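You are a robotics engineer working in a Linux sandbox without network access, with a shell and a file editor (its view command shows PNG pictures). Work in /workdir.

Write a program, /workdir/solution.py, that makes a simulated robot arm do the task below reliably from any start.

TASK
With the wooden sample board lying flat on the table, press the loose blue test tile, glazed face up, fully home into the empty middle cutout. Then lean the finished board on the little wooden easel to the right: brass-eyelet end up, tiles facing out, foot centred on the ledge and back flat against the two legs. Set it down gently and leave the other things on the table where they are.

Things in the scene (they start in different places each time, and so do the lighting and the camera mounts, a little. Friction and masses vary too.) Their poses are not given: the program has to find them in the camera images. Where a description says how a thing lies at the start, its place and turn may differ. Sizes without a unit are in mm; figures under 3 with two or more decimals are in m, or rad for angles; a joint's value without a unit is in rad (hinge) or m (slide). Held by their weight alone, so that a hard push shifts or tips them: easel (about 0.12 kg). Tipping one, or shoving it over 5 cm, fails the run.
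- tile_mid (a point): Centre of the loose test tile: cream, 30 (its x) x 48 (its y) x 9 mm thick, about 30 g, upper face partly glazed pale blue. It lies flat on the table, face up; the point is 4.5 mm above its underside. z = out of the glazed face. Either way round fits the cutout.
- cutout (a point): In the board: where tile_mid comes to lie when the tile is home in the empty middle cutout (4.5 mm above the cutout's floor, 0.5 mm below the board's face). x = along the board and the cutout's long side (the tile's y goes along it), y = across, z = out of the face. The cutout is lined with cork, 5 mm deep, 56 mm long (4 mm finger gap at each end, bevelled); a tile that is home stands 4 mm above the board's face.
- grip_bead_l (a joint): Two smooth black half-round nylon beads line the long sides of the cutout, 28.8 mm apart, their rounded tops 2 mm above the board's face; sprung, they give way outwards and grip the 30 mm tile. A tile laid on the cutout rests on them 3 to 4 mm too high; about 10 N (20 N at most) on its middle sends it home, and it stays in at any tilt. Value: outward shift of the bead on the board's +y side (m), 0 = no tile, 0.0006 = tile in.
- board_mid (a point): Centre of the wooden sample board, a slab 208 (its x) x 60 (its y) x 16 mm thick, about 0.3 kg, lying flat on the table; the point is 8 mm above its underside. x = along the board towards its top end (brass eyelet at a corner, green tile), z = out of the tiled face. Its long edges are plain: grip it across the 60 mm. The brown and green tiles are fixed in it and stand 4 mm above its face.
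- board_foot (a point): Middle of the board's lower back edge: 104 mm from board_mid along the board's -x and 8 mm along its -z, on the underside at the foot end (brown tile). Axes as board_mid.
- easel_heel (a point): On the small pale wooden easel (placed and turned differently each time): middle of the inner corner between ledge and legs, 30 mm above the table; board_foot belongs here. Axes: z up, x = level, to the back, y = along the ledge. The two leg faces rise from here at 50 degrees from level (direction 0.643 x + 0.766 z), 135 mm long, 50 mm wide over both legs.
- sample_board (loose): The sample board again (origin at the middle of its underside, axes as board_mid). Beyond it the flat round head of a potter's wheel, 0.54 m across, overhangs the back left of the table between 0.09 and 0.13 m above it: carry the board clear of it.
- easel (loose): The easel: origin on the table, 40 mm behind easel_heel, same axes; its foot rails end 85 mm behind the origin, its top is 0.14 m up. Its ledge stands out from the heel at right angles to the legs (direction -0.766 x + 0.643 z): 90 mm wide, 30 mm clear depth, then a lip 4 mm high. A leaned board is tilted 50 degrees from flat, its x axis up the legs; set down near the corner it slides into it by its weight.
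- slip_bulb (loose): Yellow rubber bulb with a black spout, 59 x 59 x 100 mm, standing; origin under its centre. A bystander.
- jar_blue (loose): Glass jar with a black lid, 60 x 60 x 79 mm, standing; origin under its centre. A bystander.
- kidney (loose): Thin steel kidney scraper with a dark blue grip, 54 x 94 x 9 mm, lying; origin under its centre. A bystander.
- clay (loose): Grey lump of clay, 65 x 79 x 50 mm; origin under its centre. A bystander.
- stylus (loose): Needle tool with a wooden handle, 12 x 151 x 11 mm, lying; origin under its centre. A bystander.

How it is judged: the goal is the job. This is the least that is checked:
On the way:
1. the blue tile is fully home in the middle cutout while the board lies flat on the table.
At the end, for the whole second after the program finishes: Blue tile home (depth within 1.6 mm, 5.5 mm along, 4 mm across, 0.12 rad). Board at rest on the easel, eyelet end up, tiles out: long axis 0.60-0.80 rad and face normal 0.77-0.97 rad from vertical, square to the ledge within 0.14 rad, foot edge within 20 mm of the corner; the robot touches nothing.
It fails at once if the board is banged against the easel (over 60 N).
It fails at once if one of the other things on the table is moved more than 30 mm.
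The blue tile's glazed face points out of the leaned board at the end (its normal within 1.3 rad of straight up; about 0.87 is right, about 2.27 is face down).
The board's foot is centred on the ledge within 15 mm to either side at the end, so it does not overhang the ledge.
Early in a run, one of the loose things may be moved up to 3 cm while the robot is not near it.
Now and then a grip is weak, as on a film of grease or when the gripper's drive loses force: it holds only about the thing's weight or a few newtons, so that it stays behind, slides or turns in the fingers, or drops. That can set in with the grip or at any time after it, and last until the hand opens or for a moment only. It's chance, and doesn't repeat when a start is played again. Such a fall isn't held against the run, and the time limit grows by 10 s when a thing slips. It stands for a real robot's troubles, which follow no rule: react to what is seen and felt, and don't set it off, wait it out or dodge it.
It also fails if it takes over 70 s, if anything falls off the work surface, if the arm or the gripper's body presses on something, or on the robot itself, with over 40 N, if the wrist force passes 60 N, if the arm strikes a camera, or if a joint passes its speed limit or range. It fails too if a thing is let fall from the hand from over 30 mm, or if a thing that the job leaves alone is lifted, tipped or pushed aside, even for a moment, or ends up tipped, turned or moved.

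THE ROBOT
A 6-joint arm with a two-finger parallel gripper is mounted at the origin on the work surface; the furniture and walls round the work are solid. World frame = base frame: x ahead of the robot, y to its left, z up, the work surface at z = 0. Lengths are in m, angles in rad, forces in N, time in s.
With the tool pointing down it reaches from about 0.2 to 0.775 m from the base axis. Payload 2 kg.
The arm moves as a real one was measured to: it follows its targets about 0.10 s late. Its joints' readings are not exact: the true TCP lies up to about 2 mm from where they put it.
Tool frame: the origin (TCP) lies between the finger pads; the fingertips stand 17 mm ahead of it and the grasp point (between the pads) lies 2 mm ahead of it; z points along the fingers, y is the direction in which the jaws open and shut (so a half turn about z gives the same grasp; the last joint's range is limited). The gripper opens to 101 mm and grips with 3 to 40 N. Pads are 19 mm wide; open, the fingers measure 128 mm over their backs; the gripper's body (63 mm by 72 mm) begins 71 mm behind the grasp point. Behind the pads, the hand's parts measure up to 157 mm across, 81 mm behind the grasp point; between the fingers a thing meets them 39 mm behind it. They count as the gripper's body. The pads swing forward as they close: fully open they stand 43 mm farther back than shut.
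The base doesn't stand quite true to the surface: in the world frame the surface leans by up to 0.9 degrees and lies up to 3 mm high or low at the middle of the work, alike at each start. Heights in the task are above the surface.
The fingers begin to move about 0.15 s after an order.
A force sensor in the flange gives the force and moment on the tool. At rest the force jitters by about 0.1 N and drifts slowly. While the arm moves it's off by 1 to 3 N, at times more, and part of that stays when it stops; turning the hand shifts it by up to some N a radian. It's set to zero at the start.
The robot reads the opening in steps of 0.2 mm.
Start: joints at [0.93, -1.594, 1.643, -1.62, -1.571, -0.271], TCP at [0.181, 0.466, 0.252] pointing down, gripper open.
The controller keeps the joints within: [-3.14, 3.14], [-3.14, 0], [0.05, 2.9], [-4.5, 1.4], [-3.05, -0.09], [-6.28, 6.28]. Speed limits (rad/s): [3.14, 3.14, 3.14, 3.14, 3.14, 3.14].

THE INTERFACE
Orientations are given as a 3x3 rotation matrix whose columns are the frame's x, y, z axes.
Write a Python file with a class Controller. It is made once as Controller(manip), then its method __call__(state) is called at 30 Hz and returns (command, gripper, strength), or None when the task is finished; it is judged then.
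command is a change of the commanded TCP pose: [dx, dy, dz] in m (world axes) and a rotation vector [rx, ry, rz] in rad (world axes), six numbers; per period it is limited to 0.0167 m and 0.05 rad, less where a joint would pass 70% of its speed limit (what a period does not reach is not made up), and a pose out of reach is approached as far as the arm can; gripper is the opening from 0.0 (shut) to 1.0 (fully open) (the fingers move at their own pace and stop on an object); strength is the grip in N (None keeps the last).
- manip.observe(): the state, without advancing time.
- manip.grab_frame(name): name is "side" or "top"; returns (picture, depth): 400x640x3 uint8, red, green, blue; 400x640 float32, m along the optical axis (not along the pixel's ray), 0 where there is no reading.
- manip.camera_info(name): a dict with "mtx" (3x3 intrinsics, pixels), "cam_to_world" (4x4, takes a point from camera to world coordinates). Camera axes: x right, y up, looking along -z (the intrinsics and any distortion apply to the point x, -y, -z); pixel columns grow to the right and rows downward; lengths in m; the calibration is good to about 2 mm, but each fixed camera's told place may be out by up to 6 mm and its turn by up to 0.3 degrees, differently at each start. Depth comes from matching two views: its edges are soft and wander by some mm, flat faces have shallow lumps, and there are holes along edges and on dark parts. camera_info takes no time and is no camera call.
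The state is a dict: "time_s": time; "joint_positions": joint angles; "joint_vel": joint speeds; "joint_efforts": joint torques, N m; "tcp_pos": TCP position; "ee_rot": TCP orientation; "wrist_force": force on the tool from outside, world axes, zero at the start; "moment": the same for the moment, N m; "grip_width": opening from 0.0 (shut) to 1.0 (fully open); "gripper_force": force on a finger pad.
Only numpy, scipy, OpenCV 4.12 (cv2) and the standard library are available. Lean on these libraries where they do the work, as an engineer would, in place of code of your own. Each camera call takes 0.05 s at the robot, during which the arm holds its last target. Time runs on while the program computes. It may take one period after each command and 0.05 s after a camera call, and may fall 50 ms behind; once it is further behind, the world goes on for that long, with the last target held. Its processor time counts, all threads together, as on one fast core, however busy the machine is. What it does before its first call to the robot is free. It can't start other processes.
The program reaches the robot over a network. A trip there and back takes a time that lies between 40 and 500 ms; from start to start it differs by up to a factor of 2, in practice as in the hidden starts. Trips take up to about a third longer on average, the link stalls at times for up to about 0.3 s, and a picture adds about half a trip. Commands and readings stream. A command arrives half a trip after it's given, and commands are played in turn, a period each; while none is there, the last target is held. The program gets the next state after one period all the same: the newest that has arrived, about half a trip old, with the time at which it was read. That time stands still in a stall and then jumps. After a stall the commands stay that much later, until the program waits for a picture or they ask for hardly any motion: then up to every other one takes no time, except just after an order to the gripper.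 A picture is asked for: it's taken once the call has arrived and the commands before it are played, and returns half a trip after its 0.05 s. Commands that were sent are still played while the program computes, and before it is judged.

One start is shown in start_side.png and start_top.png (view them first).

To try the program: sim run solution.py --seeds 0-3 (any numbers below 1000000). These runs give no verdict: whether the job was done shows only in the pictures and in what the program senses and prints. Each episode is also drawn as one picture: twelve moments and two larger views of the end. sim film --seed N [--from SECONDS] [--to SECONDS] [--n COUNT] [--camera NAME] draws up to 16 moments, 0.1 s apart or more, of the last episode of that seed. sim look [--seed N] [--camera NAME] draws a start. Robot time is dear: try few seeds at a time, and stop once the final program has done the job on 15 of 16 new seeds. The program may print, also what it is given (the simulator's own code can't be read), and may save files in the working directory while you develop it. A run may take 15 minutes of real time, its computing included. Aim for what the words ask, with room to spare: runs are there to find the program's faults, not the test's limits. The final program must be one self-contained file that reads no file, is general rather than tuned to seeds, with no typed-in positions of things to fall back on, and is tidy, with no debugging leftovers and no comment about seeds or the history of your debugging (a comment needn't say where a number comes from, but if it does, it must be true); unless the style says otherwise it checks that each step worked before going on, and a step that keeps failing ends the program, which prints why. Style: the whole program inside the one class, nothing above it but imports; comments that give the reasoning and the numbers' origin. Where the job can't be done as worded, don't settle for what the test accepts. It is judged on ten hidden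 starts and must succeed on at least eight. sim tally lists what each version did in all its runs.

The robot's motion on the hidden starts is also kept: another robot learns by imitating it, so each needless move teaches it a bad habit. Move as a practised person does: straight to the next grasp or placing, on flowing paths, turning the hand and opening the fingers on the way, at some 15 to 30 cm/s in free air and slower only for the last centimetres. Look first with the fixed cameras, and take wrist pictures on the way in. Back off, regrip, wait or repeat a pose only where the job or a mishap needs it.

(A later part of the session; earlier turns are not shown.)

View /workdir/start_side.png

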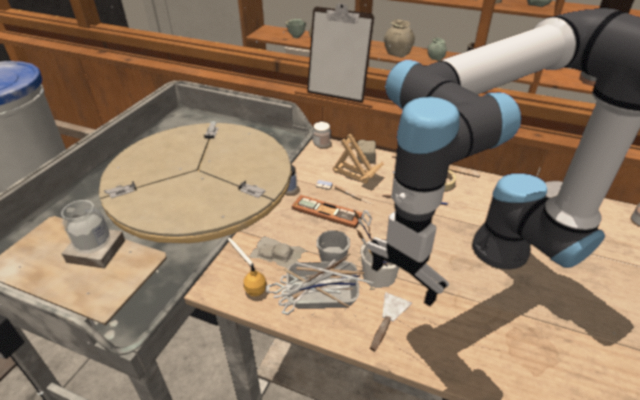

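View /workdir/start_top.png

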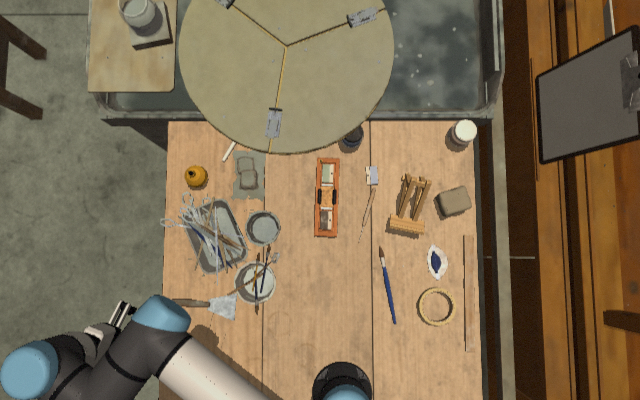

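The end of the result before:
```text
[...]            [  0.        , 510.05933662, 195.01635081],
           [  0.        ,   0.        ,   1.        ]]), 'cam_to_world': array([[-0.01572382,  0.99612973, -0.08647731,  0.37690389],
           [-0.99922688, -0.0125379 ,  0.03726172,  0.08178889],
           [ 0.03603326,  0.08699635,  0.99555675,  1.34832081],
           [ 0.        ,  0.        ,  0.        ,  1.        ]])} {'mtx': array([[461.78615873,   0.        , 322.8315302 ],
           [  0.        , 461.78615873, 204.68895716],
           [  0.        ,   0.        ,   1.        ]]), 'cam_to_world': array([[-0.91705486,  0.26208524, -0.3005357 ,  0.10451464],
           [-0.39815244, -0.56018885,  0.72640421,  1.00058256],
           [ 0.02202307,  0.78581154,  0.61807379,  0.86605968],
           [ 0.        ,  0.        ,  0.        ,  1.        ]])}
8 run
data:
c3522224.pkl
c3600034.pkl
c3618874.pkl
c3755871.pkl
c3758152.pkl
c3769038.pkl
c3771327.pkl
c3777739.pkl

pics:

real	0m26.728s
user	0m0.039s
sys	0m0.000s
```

```bash
cd /workdir; i=0; for k in 3758152 3755871 3618874 3771327 3777739 3522224 3600034 3769038; do mv data/c$k.pkl data/s$i.pkl; i=$((i+1)); done
cat > u.py <<'E'
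import numpy as np, pickle, cv2
def load(i): return pickle.load(open(f'/workdir/data/s{i}.pkl','rb'))
def cloud(dep,info):
    K=info['mtx'];T=info['cam_to_world']
    v,u=np.mgrid[:400,:640]
    P=np.stack([(u-K[0,2])/K[0,0]*dep,-(v-K[1,2])/K[1,1]*dep,-dep],-1)
    return P@T[:3,:3].T+T[:3,3]
def proj(P,info):
    K=info['mtx'];T=info['cam_to_world']
    c=(P-T[:3,3])@T[:3,:3]
    return np.stack([K[0,2]+K[0,0]*c[...,0]/-c[...,2],K[1,2]+K[1,1]*c[...,1]/c[...,2]],-1)
def ortho(img,info,z,x0,x1,y0,y1,res):
    X,Y=np.meshgrid(np.arange(x1,x0,-res),np.arange(y1,y0,-res),indexing='ij')
    uv=proj(np.stack([X,Y,X*0+z],-1),info).astype('f4')
    return cv2.remap(img,uv[...,0],uv[...,1],cv2.INTER_CUBIC)
E
python3 -c "
from u import *
o=[];h=[];s=[]
for i in range(8):
    d=load(i); im,dep=d['top'][0]
    o.append(cv2.resize(im[110:290,280:500],None,fx=3,fy=3,interpolation=cv2.INTER_CUBIC))
    z=cloud(dep,d['top_info'])[...,2]
    c=cv2.applyColorMap(np.clip((z+0.01)/0.06*255,0,255).astype('u1'),cv2.COLORMAP_TURBO);c[dep==0]=0
    h.append(cv2.resize(c[110:290,280:500],None,fx=3,fy=3,interpolation=cv2.INTER_NEAREST))
o.append(o[0]*0);h.append(h[0]*0)
g=lambda o:np.vstack([np.hstack(o[i:i+3]) for i in (0,3,6)])
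cv2.imwrite('a.png',g(o)[...,::-1]);cv2.imwrite('b.png',g(h))
"; sim look --seed 0; ls pics
```

View /workdir/a.png

View /workdir/b.png

```text
picture: /workdir/pics/look_1.png
look_1.png
```

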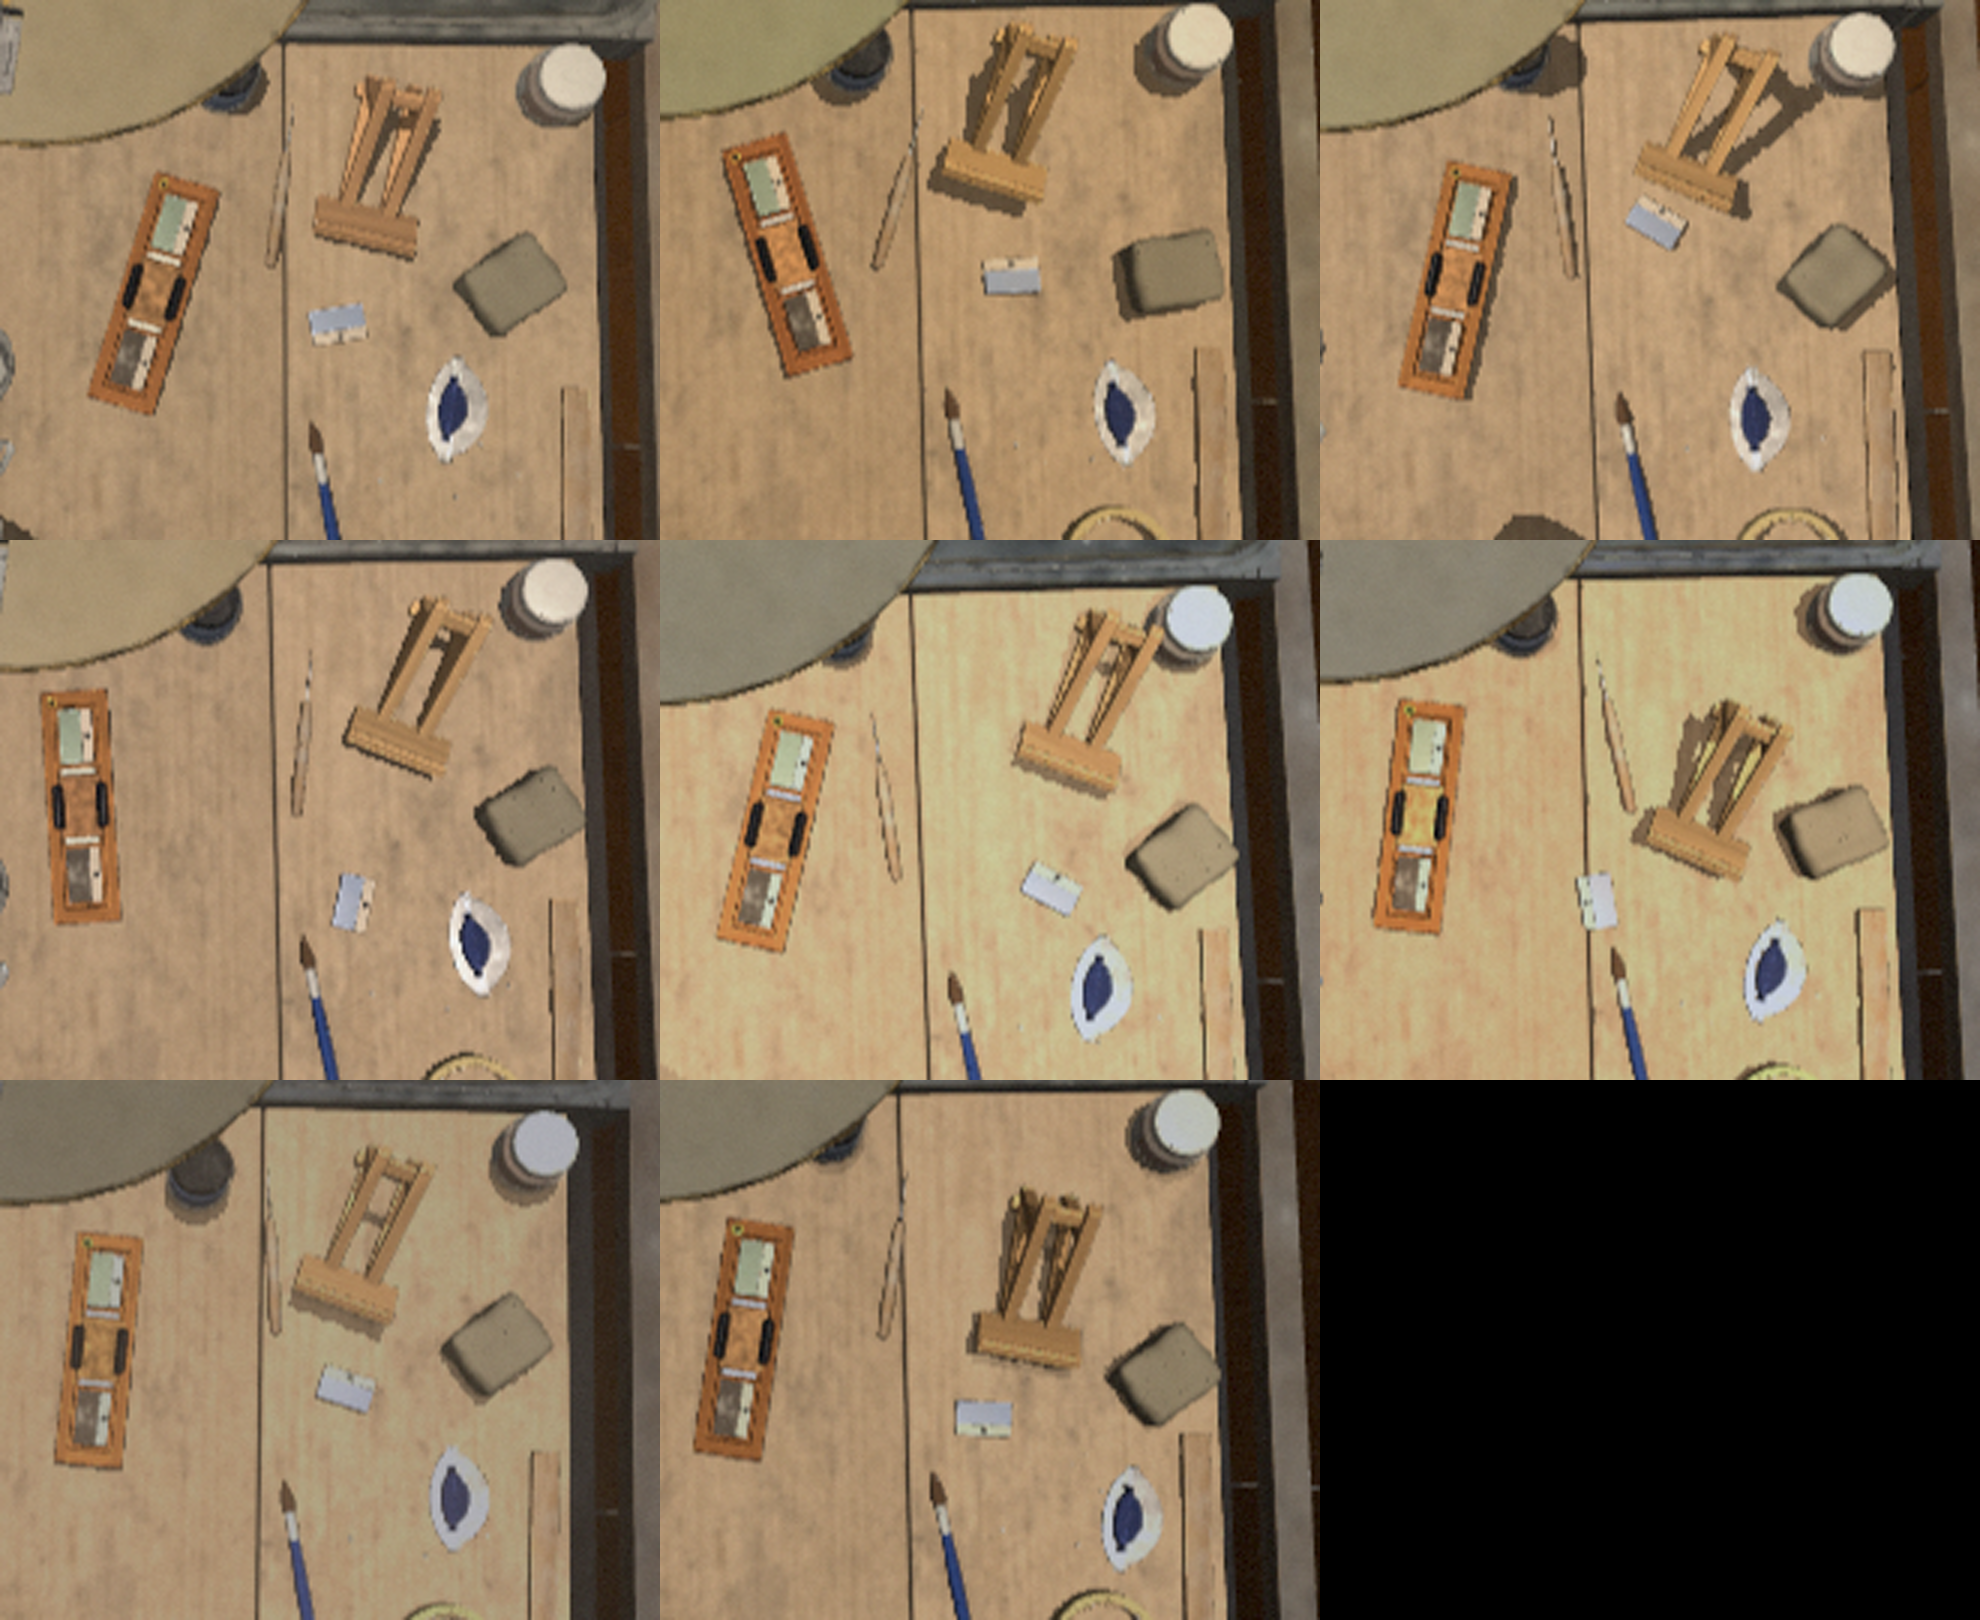

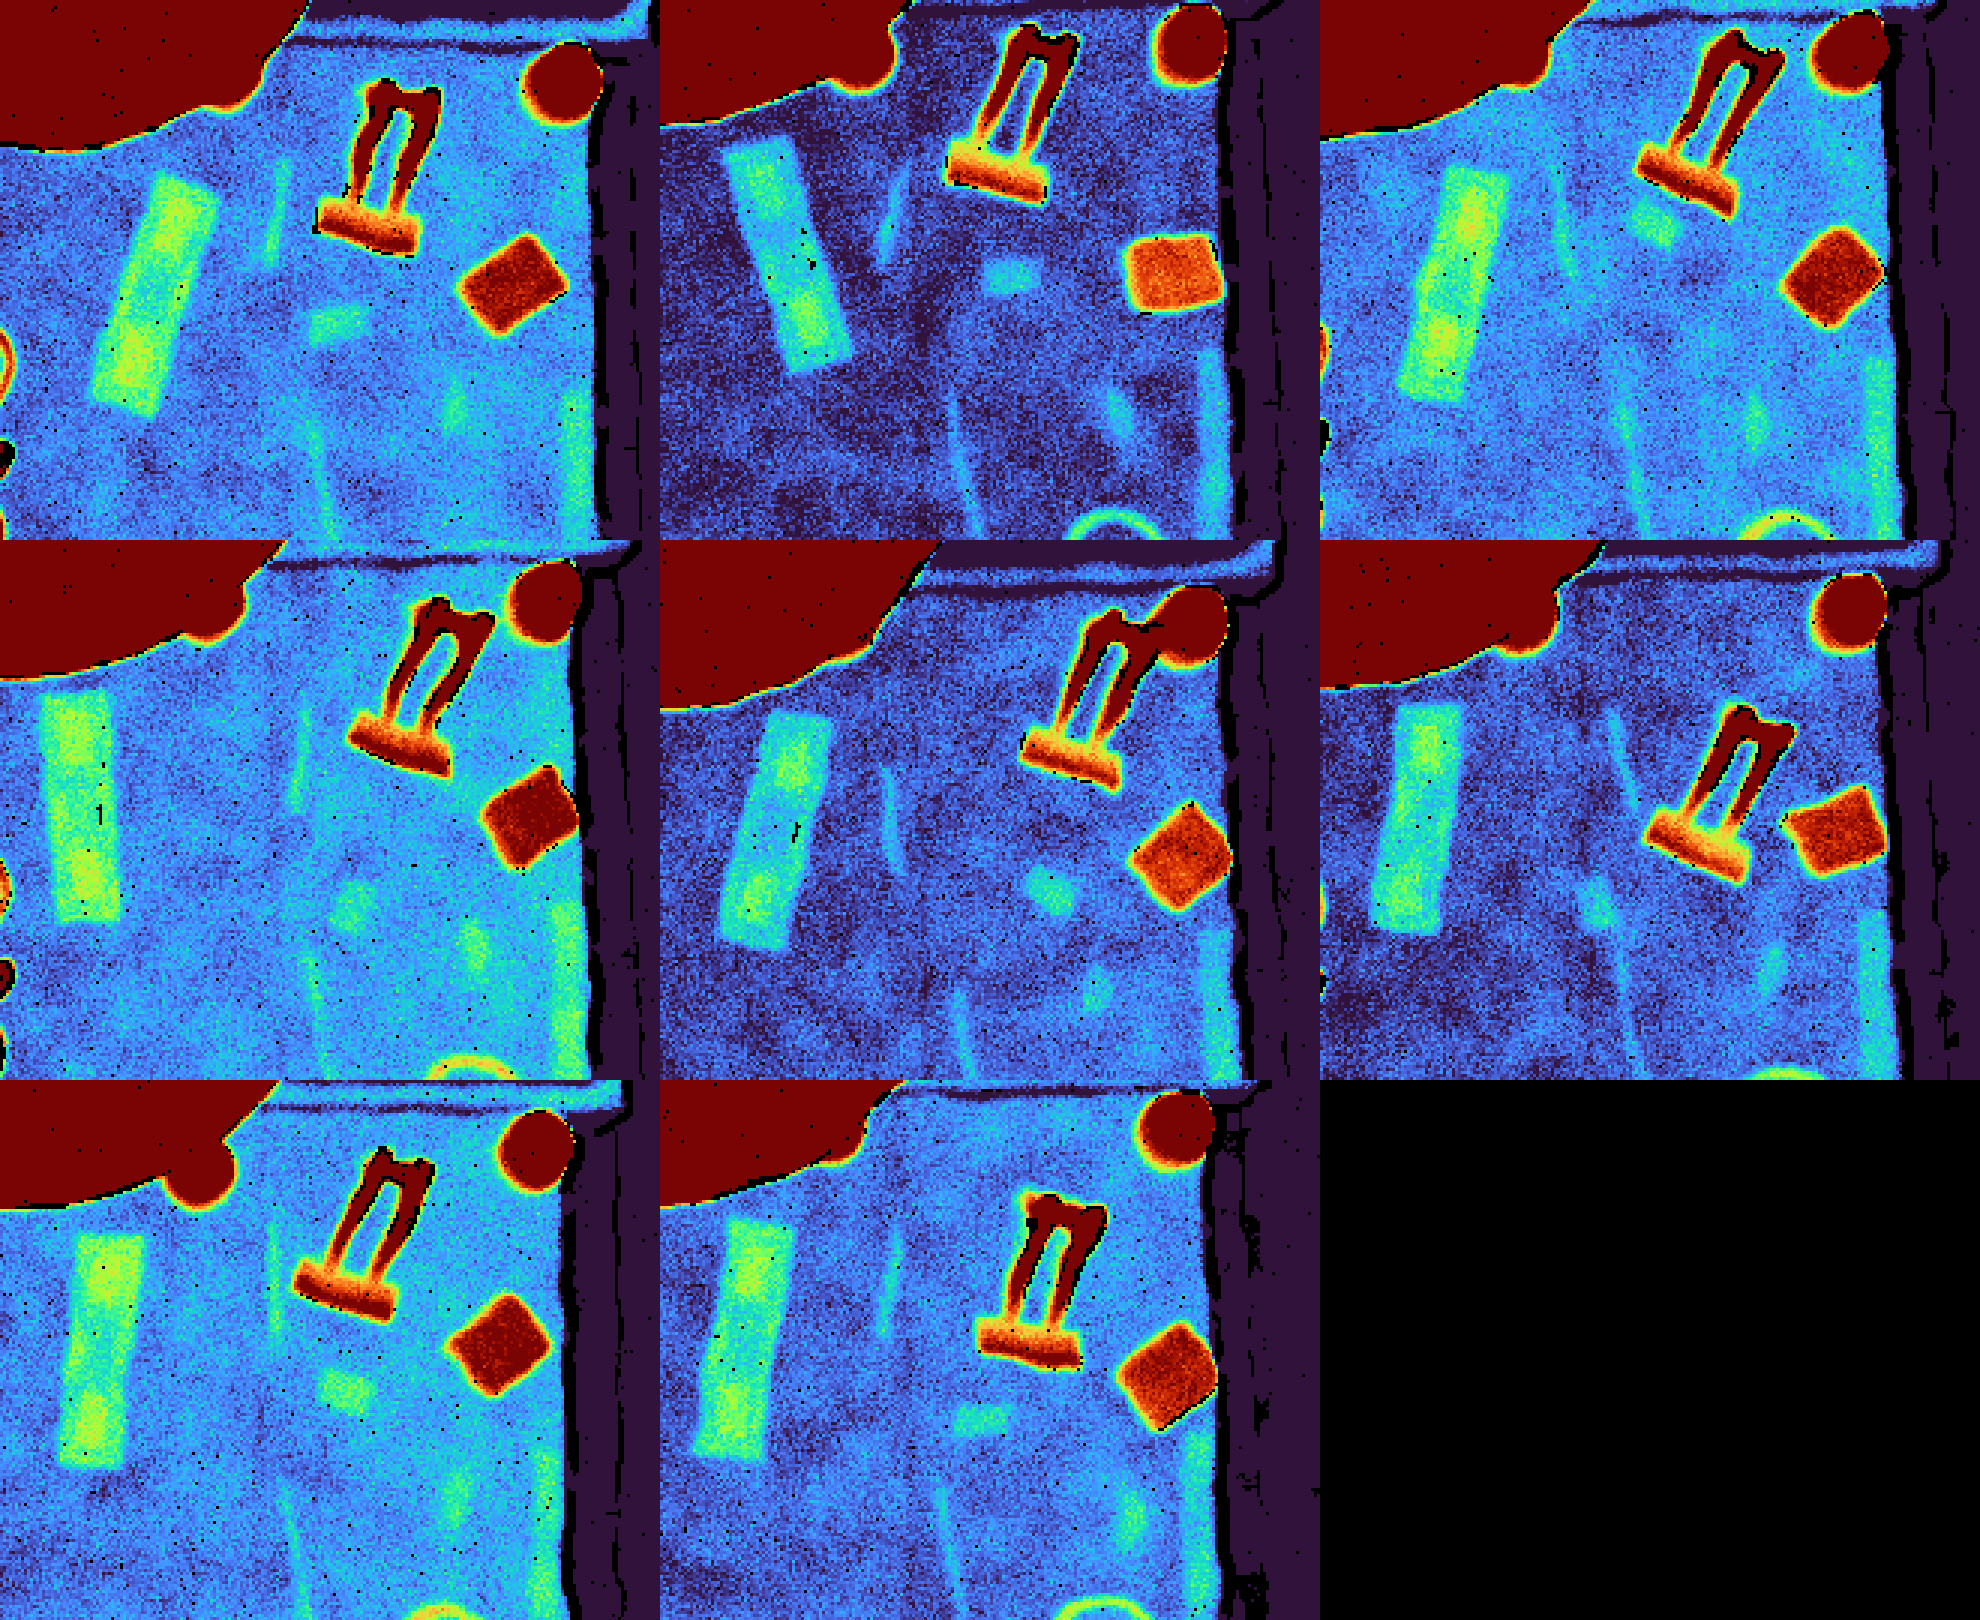

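```bash
cd /workdir; python3 -c "
from u import *
o=[];s=[]
for i in (0,2,5):
    d=load(i); im=np.mean([f[0] for f in d['top']],0).astype('u1')
    o.append(ortho(im,d['top_info'],0.012,0.30,0.68,-0.30,0.10,0.0006))
    im=np.mean([f[0] for f in d['side']],0).astype('u1')
    s.append(cv2.resize(im[110:250,270:417],o[-1].shape[1::-1],interpolation=cv2.INTER_CUBIC))
    a,b=d['top'][0],d['top'][1]
    m=(a[1]>0)&(b[1]>0);m[:240]=0;m[330:]=0;m[:,:290]=0;m[:,360:]=0
    print((a[0].astype(float)-b[0])[m].std(),(a[1]-b[1])[m].std(), cv2.GaussianBlur(np.clip(a[1]-b[1],-.01,.01),(0,0),3)[m].std())
cv2.imwrite('a.png',np.vstack([np.hstack(o),np.hstack(s)])[...,::-1])
for i in range(8):
  d=load(i)
  for n in ('top','side'):
    P=cloud(d[n][0][1],d[n+'_info']).reshape(-1,3)
    P=P[(P[:,0]>.1)&(P[:,0]<.68)&(abs(P[:,1]-.05)<.35)&(abs(P[:,2])<.02)]
    for t in (.01,.006,.005,.005):
        A=np.c_[P[:,0]-.45,P[:,1]+.05,P[:,0]*0+1];c=np.linalg.lstsq(A,P[:,2],rcond=None)[0];r=P[:,2]-A@c;P=P[abs(r)<t]
    print(i,n,np.round(c*1000,1),r.std())
"
```

View /workdir/a.png

View /workdir/pics/look_1.png

```text
2.166620357084585 0.0040464364 0.0009888944
2.234435802579428 0.004173088 0.0011584836
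1.9873040595406297 0.0042067617 0.0010206721
0 top [-0.  -7.8  0.2] 0.002482273359011948
0 side [ -4.6  -7.7 -11.3] 0.002257563964625877
1 top [-1.1 -5.  -6.1] 0.0024810860945406426
1 side [ -1.2 -10.8  -0.9] 0.0022826277365309493
2 top [ 1.6 -6.4  0.4] 0.002504223765082451
2 side [ 3.7 -5.9 -6.5] 0.0022537465368330806
3 top [ -2.2 -12.6   1.4] 0.002481143823100364
3 side [  1.7 -14.9   5.5] 0.002251594774961439
4 top [-2.5 -8.7 -3.9] 0.0024678427114325943
4 side [ 0.  -7.2 -8.2] 0.0022784546144763575
5 top [-1.2 -8.6 -4. ] 0.0024924531801136652
5 side [ 0.9 -8.2 -1.3] 0.002195080683981063
6 top [  2.9 -11.2   1.6] 0.002503174388716677
6 side [ 4.5 -9.6  1.9] 0.0022466838686936563
7 top [ 4.5 -7.2 -1.4] 0.0024710313767979295
7 side [ 0.2 -9.5  0.9] 0.00227264811091128
```

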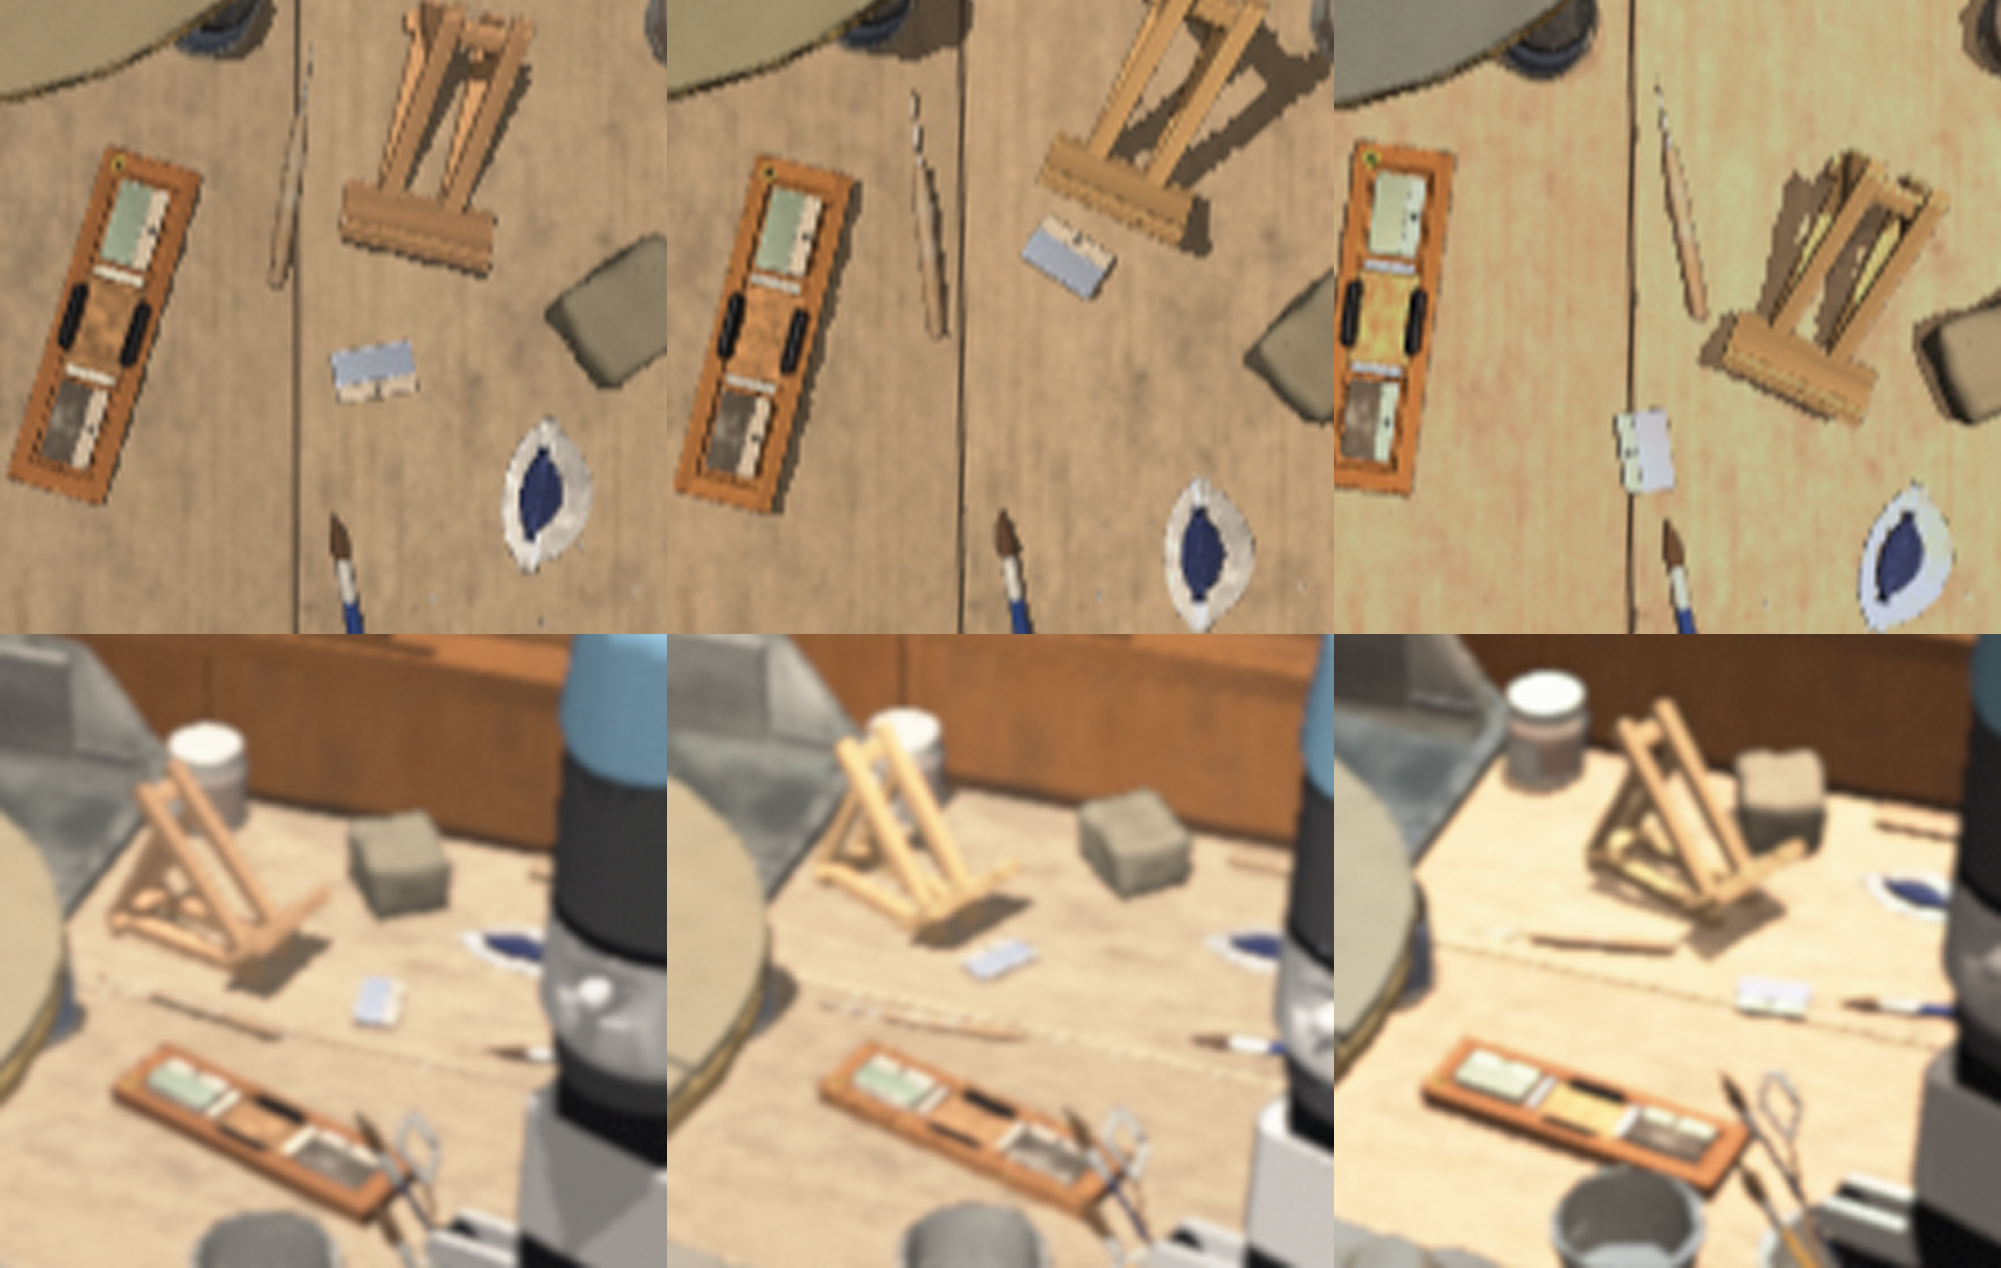

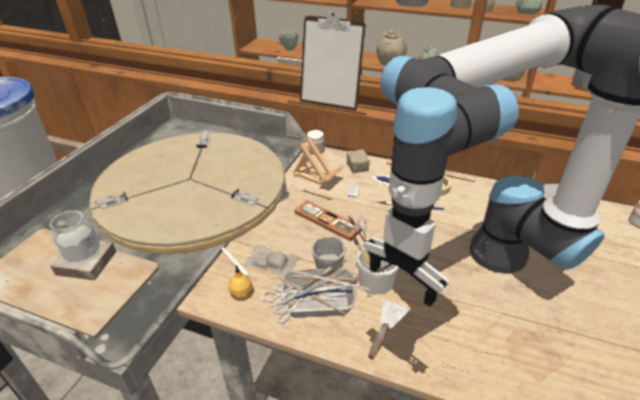

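```bash
cd /workdir; cat > exp1.py <<'E'
import numpy as np, pickle
from scipy.spatial.transform import Rotation as Ro
def down(a): return np.array([[np.cos(a),np.sin(a),0],[np.sin(a),-np.cos(a),0],[0,0,-1.]])
class Controller:
    def __init__(s, m):
        s.m=m; s.g=None; s.log=[]; s.pics=[]; s.w=1.; s.tag=-1
    def __call__(s, st):
        s.st=st
        if s.g is None: s.p=st['tcp_pos'].copy(); s.R=st['ee_rot'].copy(); s.g=s.run()
        try: p,R=next(s.g)
        except StopIteration:
            s.save(); return None
        c=np.r_[p-s.p,Ro.from_matrix(R@s.R.T).as_rotvec()]; s.p=p;s.R=R
        s.log.append((s.tag,p,s.w,st))
        if st['time_s']>68: s.save(); return None
        return c,s.w,20
    def save(s): pickle.dump((s.log,s.pics,s.m.camera_info('top'),s.m.camera_info('side')),open('/workdir/data/exp1.pkl','wb'))
    def go(s,p,R=None,v=.25):
        R=s.R if R is None else R; p=np.array(p);p0=s.p;R0=s.R;rv=Ro.from_matrix(R@R0.T).as_rotvec()
        n=int(max(np.linalg.norm(p-p0)/v,np.linalg.norm(rv)/.8,.4)*30)
        for i in range(1,n+1):
            t=i/n;t=t*t*(3-2*t); yield p0+(p-p0)*t,Ro.from_rotvec(rv*t).as_matrix()@R0
    def wait(s,n):
        for i in range(n): yield s.p,s.R
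    def pic(s):
        yield from s.wait(7)
        f=s.m.grab_frame('top'); s.pics.append((f,s.m.observe(),s.m.grab_frame('side')))
    def touch(s,x,y,w,k,a=0):
        s.w=w/101
        back=0.052-np.sqrt(.052**2-(w/2000)**2)
        yield from s.go([x,y,.017-back+.006],v=.15)
        yield from s.pic()
        s.tag=k; f0=s.st['wrist_force'][2]
        for i in range(100):
            if s.st['wrist_force'][2]-f0>4: break
            yield s.p-[0,0,.0002],s.R
        yield from s.wait(10)
        print(x,y,w,s.st['grip_width']*101,s.p,s.st['tcp_pos'],s.st['wrist_force'],f0,s.st['time_s'])
        s.tag=-1
    def run(s):
        yield from s.pic()
        s.w=0
        yield from s.go([.33,.2,.25],down(.6)); yield from s.pic()
        yield from s.go([.29,.03,.15],down(0)); yield from s.pic()
        k=0
        for w in (0,30,48,60,76):
            yield from s.touch(.29,.03,w,k);k+=1
            yield from s.go(s.p+[0,0,.004])
        yield from s.go(s.p+[0,0,.08]); s.w=0
        for x,y in ((.52,.125),(.42,-.04),(.585,-.045),(.40,-.15)):
            yield from s.go([x,y,.09],down(1.57 if x>.5 else 0.8)); yield from s.pic()
            yield from s.touch(x,y,0,k);k+=1
            yield from s.go([x,y,.09])
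        for p in ([.4,-.15,.22],[.55,-.2,.22],[.3,-.25,.2],[.5,.05,.25]):
            yield from s.go(p); yield from s.pic()
E
sim run exp1.py --seeds 0; ls pics
```

```text
seed 0: stopped at 6.68 s: the force at the wrist passed 60 N (6.68 s)
  peaks (forces smoothed over 0.04 s; joint_speed as a share of its limit): {'wrist_N': 60.09, 'joint_speed': 0.34}
seed 0 drawn, picture: /workdir/pics/film_9_0.png
1 run
film_9_0.png
look_1.png
```

View /workdir/pics/film_9_0.png

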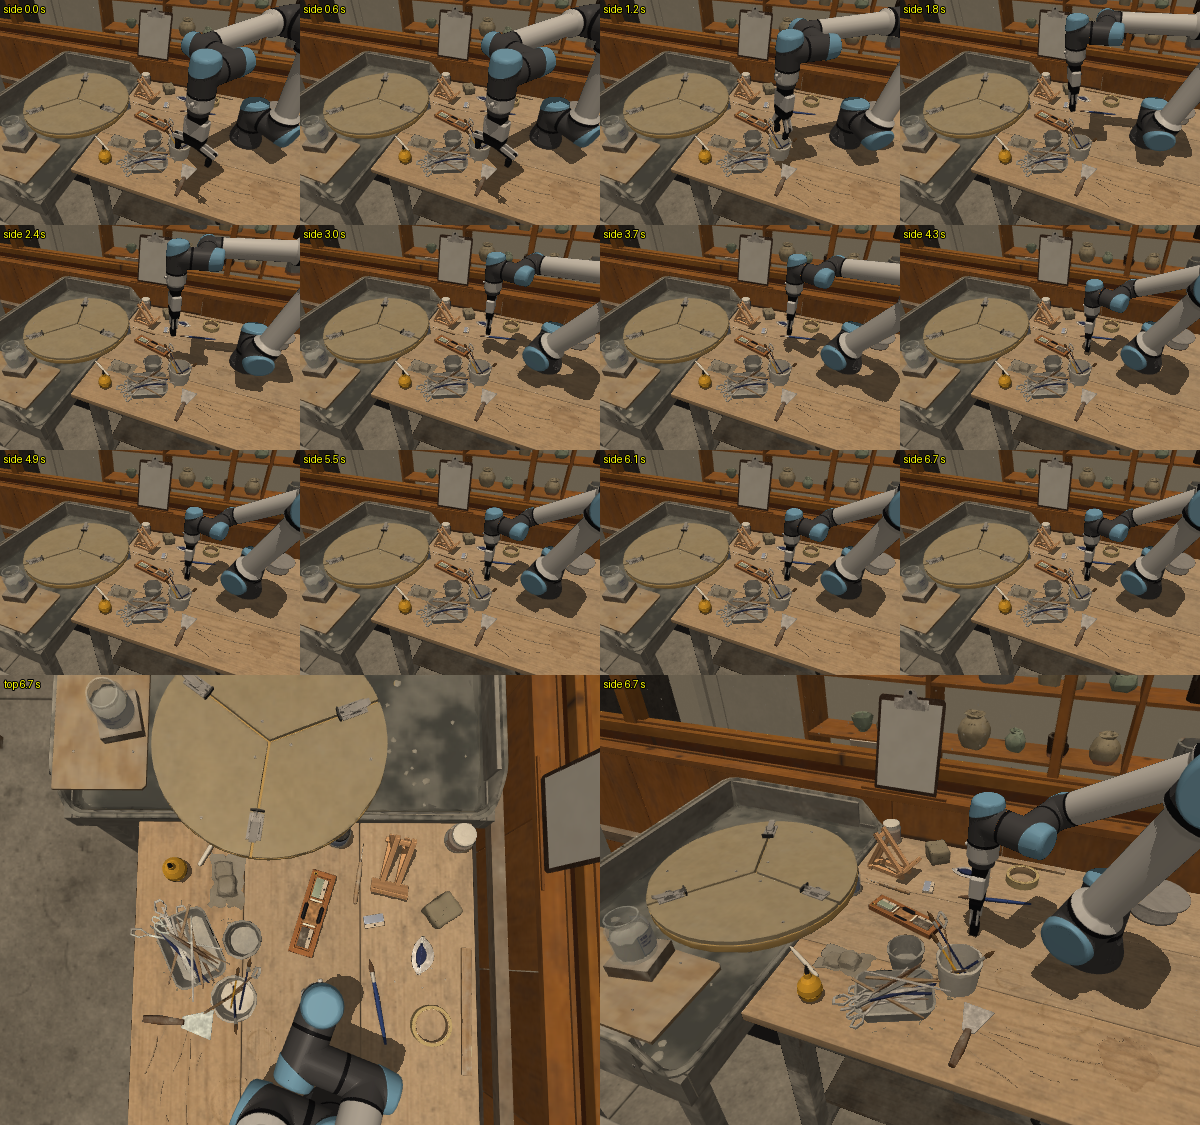

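```bash
cd /workdir; python3 - <<'E'
s=open('exp1.py').read()
s=s.replace("""        for i in range(100):
            if s.st['wrist_force'][2]-f0>4: break
            yield s.p-[0,0,.0002],s.R
        yield from s.wait(10)
        print(x,y,w,s.st['grip_width']*101,s.p,s.st['tcp_pos'],s.st['wrist_force'],f0,s.st['time_s'])
""","""        for i in range(250):
            if abs(s.st['wrist_force'][2]-f0)>2.5: break
            yield s.p-[0,0,.00005],s.R
        print(x,y,w,s.st['grip_width']*101,s.p,s.st['tcp_pos'],s.st['wrist_force'],f0,s.st['time_s'])
        yield s.p+[0,0,.0001],s.R
        yield from s.wait(8)
        print([(round(l[1][2]*1e3,2),round(l[3]['tcp_pos'][2]*1e3,2),round(l[3]['wrist_force'][2],1)) for l in s.log[-14:]].__repr__().replace('np.float64',''))
        if k in (0,4): s.save()
""").replace(".017-back+.006",".017-back+.003")
open('exp1.py','w').write(s)
E
sim run exp1.py --seeds 0
```

```text
seed 0: stopped at 68.06 s: the program stopped with an error, or used up its computing time (68.06 s, 0.06 s of it while the program computed)
  peaks (forces smoothed over 0.04 s; joint_speed as a share of its limit): {'wrist_N': 24.75, 'joint_speed': 0.35}
  printed:
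    Traceback (most recent call last):
      File "/workdir/exp1.py", line 15, in __call__
        if st['time_s']>68: s.save(); return None
                            ~~~~~~^^
      File "/workdir/exp1.py", line 17, in save
        def save(s): pickle.dump((s.log,s.pics,s.m.camera_info('top'),s.m.camera_info('side')),open('/workdir/data/exp1.pkl','wb'))
                     ~~~~~~~~~~~^^^^^^^^^^^^^^^^^^^^^^^^^^^^^^^^^^^^^^^^^^^^^^^^^^^^^^^^^^^^^^^^^^^^^^^^^^^^^^^^^^^^^^^^^^^^^^^^^^^
    OSError: [Errno 27] File too large
    0.29 0.03 0 -0.0 [0.29    0.03    0.01425] [0.29003045 0.02998383 0.01451915] [ 4.95482123 -6.08225332  3.81641285] 0.06935165985586372 8.6917
    [((14.45), (14.74), (0.2)), ((14.4), (14.67), (0.4)), ((14.35), (14.64), (0.1)), ((14.3), (14.58), (-0.0)), ((14.25), (14.54), (1.5)), ((14.35), (14.52), (3.8)), ((14.35), (14.47), (6.1)), ((14.35), (14.47), (8.6)), ((14.35), (14.46), (10.3)), ((14.35), (14.46), (8.9)), ((14.35), (14.48), (7.9)), ((14.35), (14.47), (7.8)), ((14.35), (14.49), (7.5)), ((14.35), (14.48), (7.6))]
    0.29 0.03 30 29.97235119047619 [0.29       0.03       0.01133956] [0.29002344 0.02998993 0.01160978] [ 5.17933272 -6.17231788  2.35105582] -0.36509104642329326 14.6
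    [((11.54), (11.82), (-0.3)), ((11.49), (11.77), (0.2)), ((11.44), (11.71), (0.3)), ((11.39), (11.67), (0.4)), ((11.34), (11.62), (0.7)), ((11.44), (11.61), (2.4)), ((11.44), (11.56), (4.3)), ((11.44), (11.55), (6.6)), ((11.44), (11.53), (8.1)), ((11.44), (11.52), (7.1)), ((11.44), (11.53), (6.2)), ((11.44), (11.55), (5.7)), ((11.44), (11.53), (5.6)), ((11.44), (11.54), (5.5))]
    0.29 0.03 48 48.062172619047615 [0.29       0.03       0.00718025] [0.29000495 0.02999719 0.00753123] [ 5.9819298  -6.09544487  2.5149627 ] -0.599800252102829 20.825
    [((7.38), (7.77), (-0.5)), ((7.33), (7.7), (-0.1)), ((7.28), (7.66), (-0.3)), ((7.23), (7.61), (0.0)), ((7.18), (7.56), (0.4)), ((7.28), (7.53), (2.5)), ((7.28), (7.49), (4.7)), ((7.28), (7.49), (6.7)), ((7.28), (7.44), (8.4)), ((7.28), (7.43), (10.7)), ((7.28), (7.43), (12.2)), ((7.28), (7.43), (11.4)), ((7.28), (7.43), (10.5)), ((7.28), (7.45), (10.1))]
    0.29 0.03 60 59.94470238095238 [0.29       0.03       0.00297352] [0.2900196  0.02999626 0.00356127] [ 4.9784166  -5.45036363  4.2951291 ] -0.4301804128133436 27.425
    [((3.17), (3.78), (-0.5)), ((3.12), (3.71), (-0.6)), ((3.07), (3.67), (-0.5)), ((3.02), (3.65), (0.0)), ((2.97), (3.6), (1.8)), ((3.07), (3.56), (4.3)), ((3.07), (3.54), (6.3)), ((3.07), (3.54), (8.6)), ((3.07), (3.5), (10.4)), ((3.07), (3.49), (12.4)), ((3.07), (3.46), (14.7)), ((3.07), (3.45), (16.5)), ((3.07), (3.41), (18.4)), ((3.07), (3.4), (20.2))]
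    0.29 0.03 76 76.08366071428571 [ 0.29        0.03       -0.00430352] [ 0.28999886  0.03001368 -0.00381653] [ 5.06232936 -5.76981281  4.19215564] 0.13008779481779126 34.3833
    [((-4.1), (-3.58), (0.1)), ((-4.15), (-3.64), (0.4)), ((-4.2), (-3.68), (0.5)), ((-4.25), (-3.74), (0.2)), ((-4.3), (-3.78), (2.0)), ((-4.2), (-3.82), (4.2)), ((-4.2), (-3.85), (6.1)), ((-4.2), (-3.87), (8.0)), ((-4.2), (-3.87), (10.0)), ((-4.2), (-3.92), (12.1)), ((-4.2), (-3.95), (14.0)), ((-4.2), (-3.96), (15.7)), ((-4.2), (-3.99), (17.7)), ((-4.2), (-4.0), (19.0))]
    0.52 0.125 0 0.0 [0.52   0.125  0.0128] [0.52002065 0.12501232 0.013073  ] [-4.60318047  0.45513151  1.62053129] -0.9765399839095426 43.7167
    [((13.0), (13.26), (-0.2)), ((12.95), (13.23), (-0.1)), ((12.9), (13.17), (0.1)), ((12.85), (13.14), (0.0)), ((12.8), (13.09), (0.4)), ((12.9), (13.07), (1.6)), ((12.9), (13.02), (2.7)), ((12.9), (13.03), (3.8)), ((12.9), (13.03), (4.3)), ((12.9), (13.05), (3.3)), ((12.9), (13.04), (3.0)), ((12.9), (13.04), (3.0)), ((12.9), (13.04), (3.0)), ((12.9), (13.04), (3.0))]
    0.42 -0.04 0 -0.0 [ 0.42    -0.04     0.01465] [ 0.41999706 -0.03998811  0.0148906 ] [ 2.9931823  -0.93027276  2.20875729] -0.6497813222225342 50.35
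    [((14.85), (15.13), (-0.1)), ((14.8), (15.08), (-0.1)), ((14.75), (15.05), (0.3)), ((14.7), (14.99), (0.1)), ((14.65), (14.94), (0.4)), ((14.75), (14.89), (2.2)), ((14.75), (14.89), (2.8)), ((14.75), (14.87), (3.8)), ((14.75), (14.87), (5.0)), ((14.75), (14.85), (4.3)), ((14.75), (14.86), (3.4)), ((14.75), (14.86), (3.3)), ((14.75), (14.86), (3.4)), ((14.75), (14.89), (3.1))]
    0.585 -0.045 0 0.0 [ 0.585   -0.045    0.01435] [ 0.58500756 -0.04497177  0.01465433] [-4.88321132  0.5409982   3.52337432] 0.7095953916962715 57.2
    [((14.55), (14.84), (0.6)), ((14.5), (14.77), (0.5)), ((14.45), (14.73), (0.5)), ((14.4), (14.71), (1.9)), ((14.35), (14.7), (2.4)), ((14.45), (14.65), (3.5)), ((14.45), (14.66), (4.5)), ((14.45), (14.66), (4.7)), ((14.45), (14.63), (5.4)), ((14.45), (14.65), (4.6)), ((14.45), (14.66), (4.3)), ((14.45), (14.65), (3.8)), ((14.45), (14.64), (4.1)), ((14.45), (14.67), (4.1))]
    0.4 -0.15 0 -0.0 [ 0.4     -0.15     0.01575] [ 0.40001167 -0.15000883  0.01601257] [ 1.90947696 -0.51586678  2.66378435] -0.544436618561499 63.0833
    [((15.95), (16.23), (-0.1)), ((15.9), (16.19), (-0.3)), ((15.85), (16.13), (-0.1)), ((15.8), (16.09), (-0.1)), ((15.75), (16.05), (1.6)), ((15.85), (16.01), (2.7)), ((15.85), (15.99), (3.7)), ((15.85), (15.97), (4.9)), ((15.85), (15.98), (5.6)), ((15.85), (15.97), (4.9)), ((15.85), (16.0), (4.1)), ((15.85), (15.99), (4.3)), ((15.85), (15.99), (4.1)), ((15.85), (16.0), (4.1))]
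seed 0 drawn, picture: /workdir/pics/film_10_0.png
1 run
```

```bash
cd /workdir; rm data/exp1.pkl; python3 - <<'E'
s=open('exp1.py').read()
s=s[:s.index("    def run(s)")]
s=s.replace("def save(s): pickle","def save(s): pass#")
s=s.replace("s.pics.append((f,s.m.observe(),s.m.grab_frame('side')))","s.pics.append(1); i=s.m.camera_info('top'); pickle.dump((f,s.m.observe(),i),open('/workdir/data/k%s_%02d.pkl'%(str(i['cam_to_world'][0][3])[2:6],len(s.pics)),'wb'))")
s+='''    def run(s):
        yield from s.pic()
        s.w=0
        for p in ([.33,.2,.25],[.33,0,.15],[.33,-.17,.12],[.42,-.1,.1],[.55,-.2,.22],[.52,.05,.18],[.46,.06,.06],[.40,-.035,.05]):
            yield from s.go(p,down(1.3)); yield from s.pic()
        yield from s.touch(.40,-.035,0,1)
'''
s=s.replace(".017-back+.003",".017-back+.0015")
open('exp2.py','w').write(s)
E
sim run exp2.py --seeds 1-3|cut -c1-200; ls data
python3 -c "
from u import *
import glob
o=[]
for f in sorted(glob.glob('data/k*')):
    (im,dep),st,i=pickle.load(open(f,'rb'))
    uv=proj(st['tcp_pos']+[0,0,.37],i)
    o.append(cv2.resize(cv2.getRectSubPix(im,(80,80),tuple(np.round(uv)+.5)),None,fx=2.4,fy=2.4))
cv2.imwrite('a.png',np.vstack([np.hstack(o[i:i+10]) for i in (0,10,20)])[...,::-1])
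"
```

View /workdir/a.png

```text
seed 1: ran (14.67 s)
  peaks (forces smoothed over 0.04 s; joint_speed as a share of its limit): {'wrist_N': 7.06, 'joint_speed': 0.36}
  printed:
    0.4 -0.035 0 -0.0 [ 0.4    -0.035   0.0146] [ 0.4000281  -0.03500407  0.01488763] [0.21863629 0.9628423  2.96455334] -0.24444617204414953 12.9917
    [((14.8), (15.11), (1.0)), ((14.75), (15.05), (1.0)), ((14.7), (15.02), (0.7)), ((14.65), (14.96), (0.8)), ((14.6), (14.94), (1.4)), ((14.7), (14.89), (3.0)), ((14.7), (14.87), (4.1)), ((14.7), (1
seed 2: ran (14.61 s)
  peaks (forces smoothed over 0.04 s; joint_speed as a share of its limit): {'wrist_N': 6.66, 'joint_speed': 0.37}
  printed:
    0.4 -0.035 0 -0.0 [ 0.4    -0.035   0.0146] [ 0.40003982 -0.03498854  0.01489395] [-0.38757898 -0.72597163  2.19860549] -0.8241361826678374 12.925
    [((14.8), (15.12), (0.4)), ((14.75), (15.07), (0.2)), ((14.7), (15.01), (0.6)), ((14.65), (14.99), (0.4)), ((14.6), (14.91), (0.8)), ((14.7), (14.89), (2.2)), ((14.7), (14.87), (3.6)), ((14.7), (1
seed 3: ran (14.55 s)
  peaks (forces smoothed over 0.04 s; joint_speed as a share of its limit): {'wrist_N': 7.01, 'joint_speed': 0.37}
  printed:
    0.4 -0.035 0 -0.0 [ 0.4    -0.035   0.0146] [ 0.40004696 -0.03503181  0.01488044] [-1.59151779  0.26976516  1.59634334] -1.4370783153826396 12.8667
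    [((14.8), (15.11), (-1.1)), ((14.75), (15.05), (-1.3)), ((14.7), (15.01), (-1.2)), ((14.65), (14.96), (-1.0)), ((14.6), (14.92), (-0.3)), ((14.7), (14.88), (1.6)), ((14.7), (14.86), (2.8)), ((14.7
seed 1 drawn, picture: /workdir/pics/film_13_1.png
seed 2 drawn, picture: /workdir/pics/film_13_2.png
seed 3 drawn, picture: /workdir/pics/film_13_3.png
3 run
k3618_01.pkl
k3618_02.pkl
k3618_03.pkl
k3618_04.pkl
k3618_05.pkl
k3618_06.pkl
k3618_07.pkl
k3618_08.pkl
k3618_09.pkl
k3618_10.pkl
k3755_01.pkl
k3755_02.pkl
k3755_03.pkl
k3755_04.pkl
k3755_05.pkl
k3755_06.pkl
k3755_07.pkl
k3755_08.pkl
k3755_09.pkl
k3755_10.pkl
k3771_01.pkl
k3771_02.pkl
k3771_03.pkl
k3771_04.pkl
k3771_05.pkl
k3771_06.pkl
k3771_07.pkl
k3771_08.pkl
k3771_09.pkl
k3771_10.pkl
s0.pkl
s1.pkl
s2.pkl
s3.pkl
s4.pkl
s5.pkl
s6.pkl
s7.pkl
```

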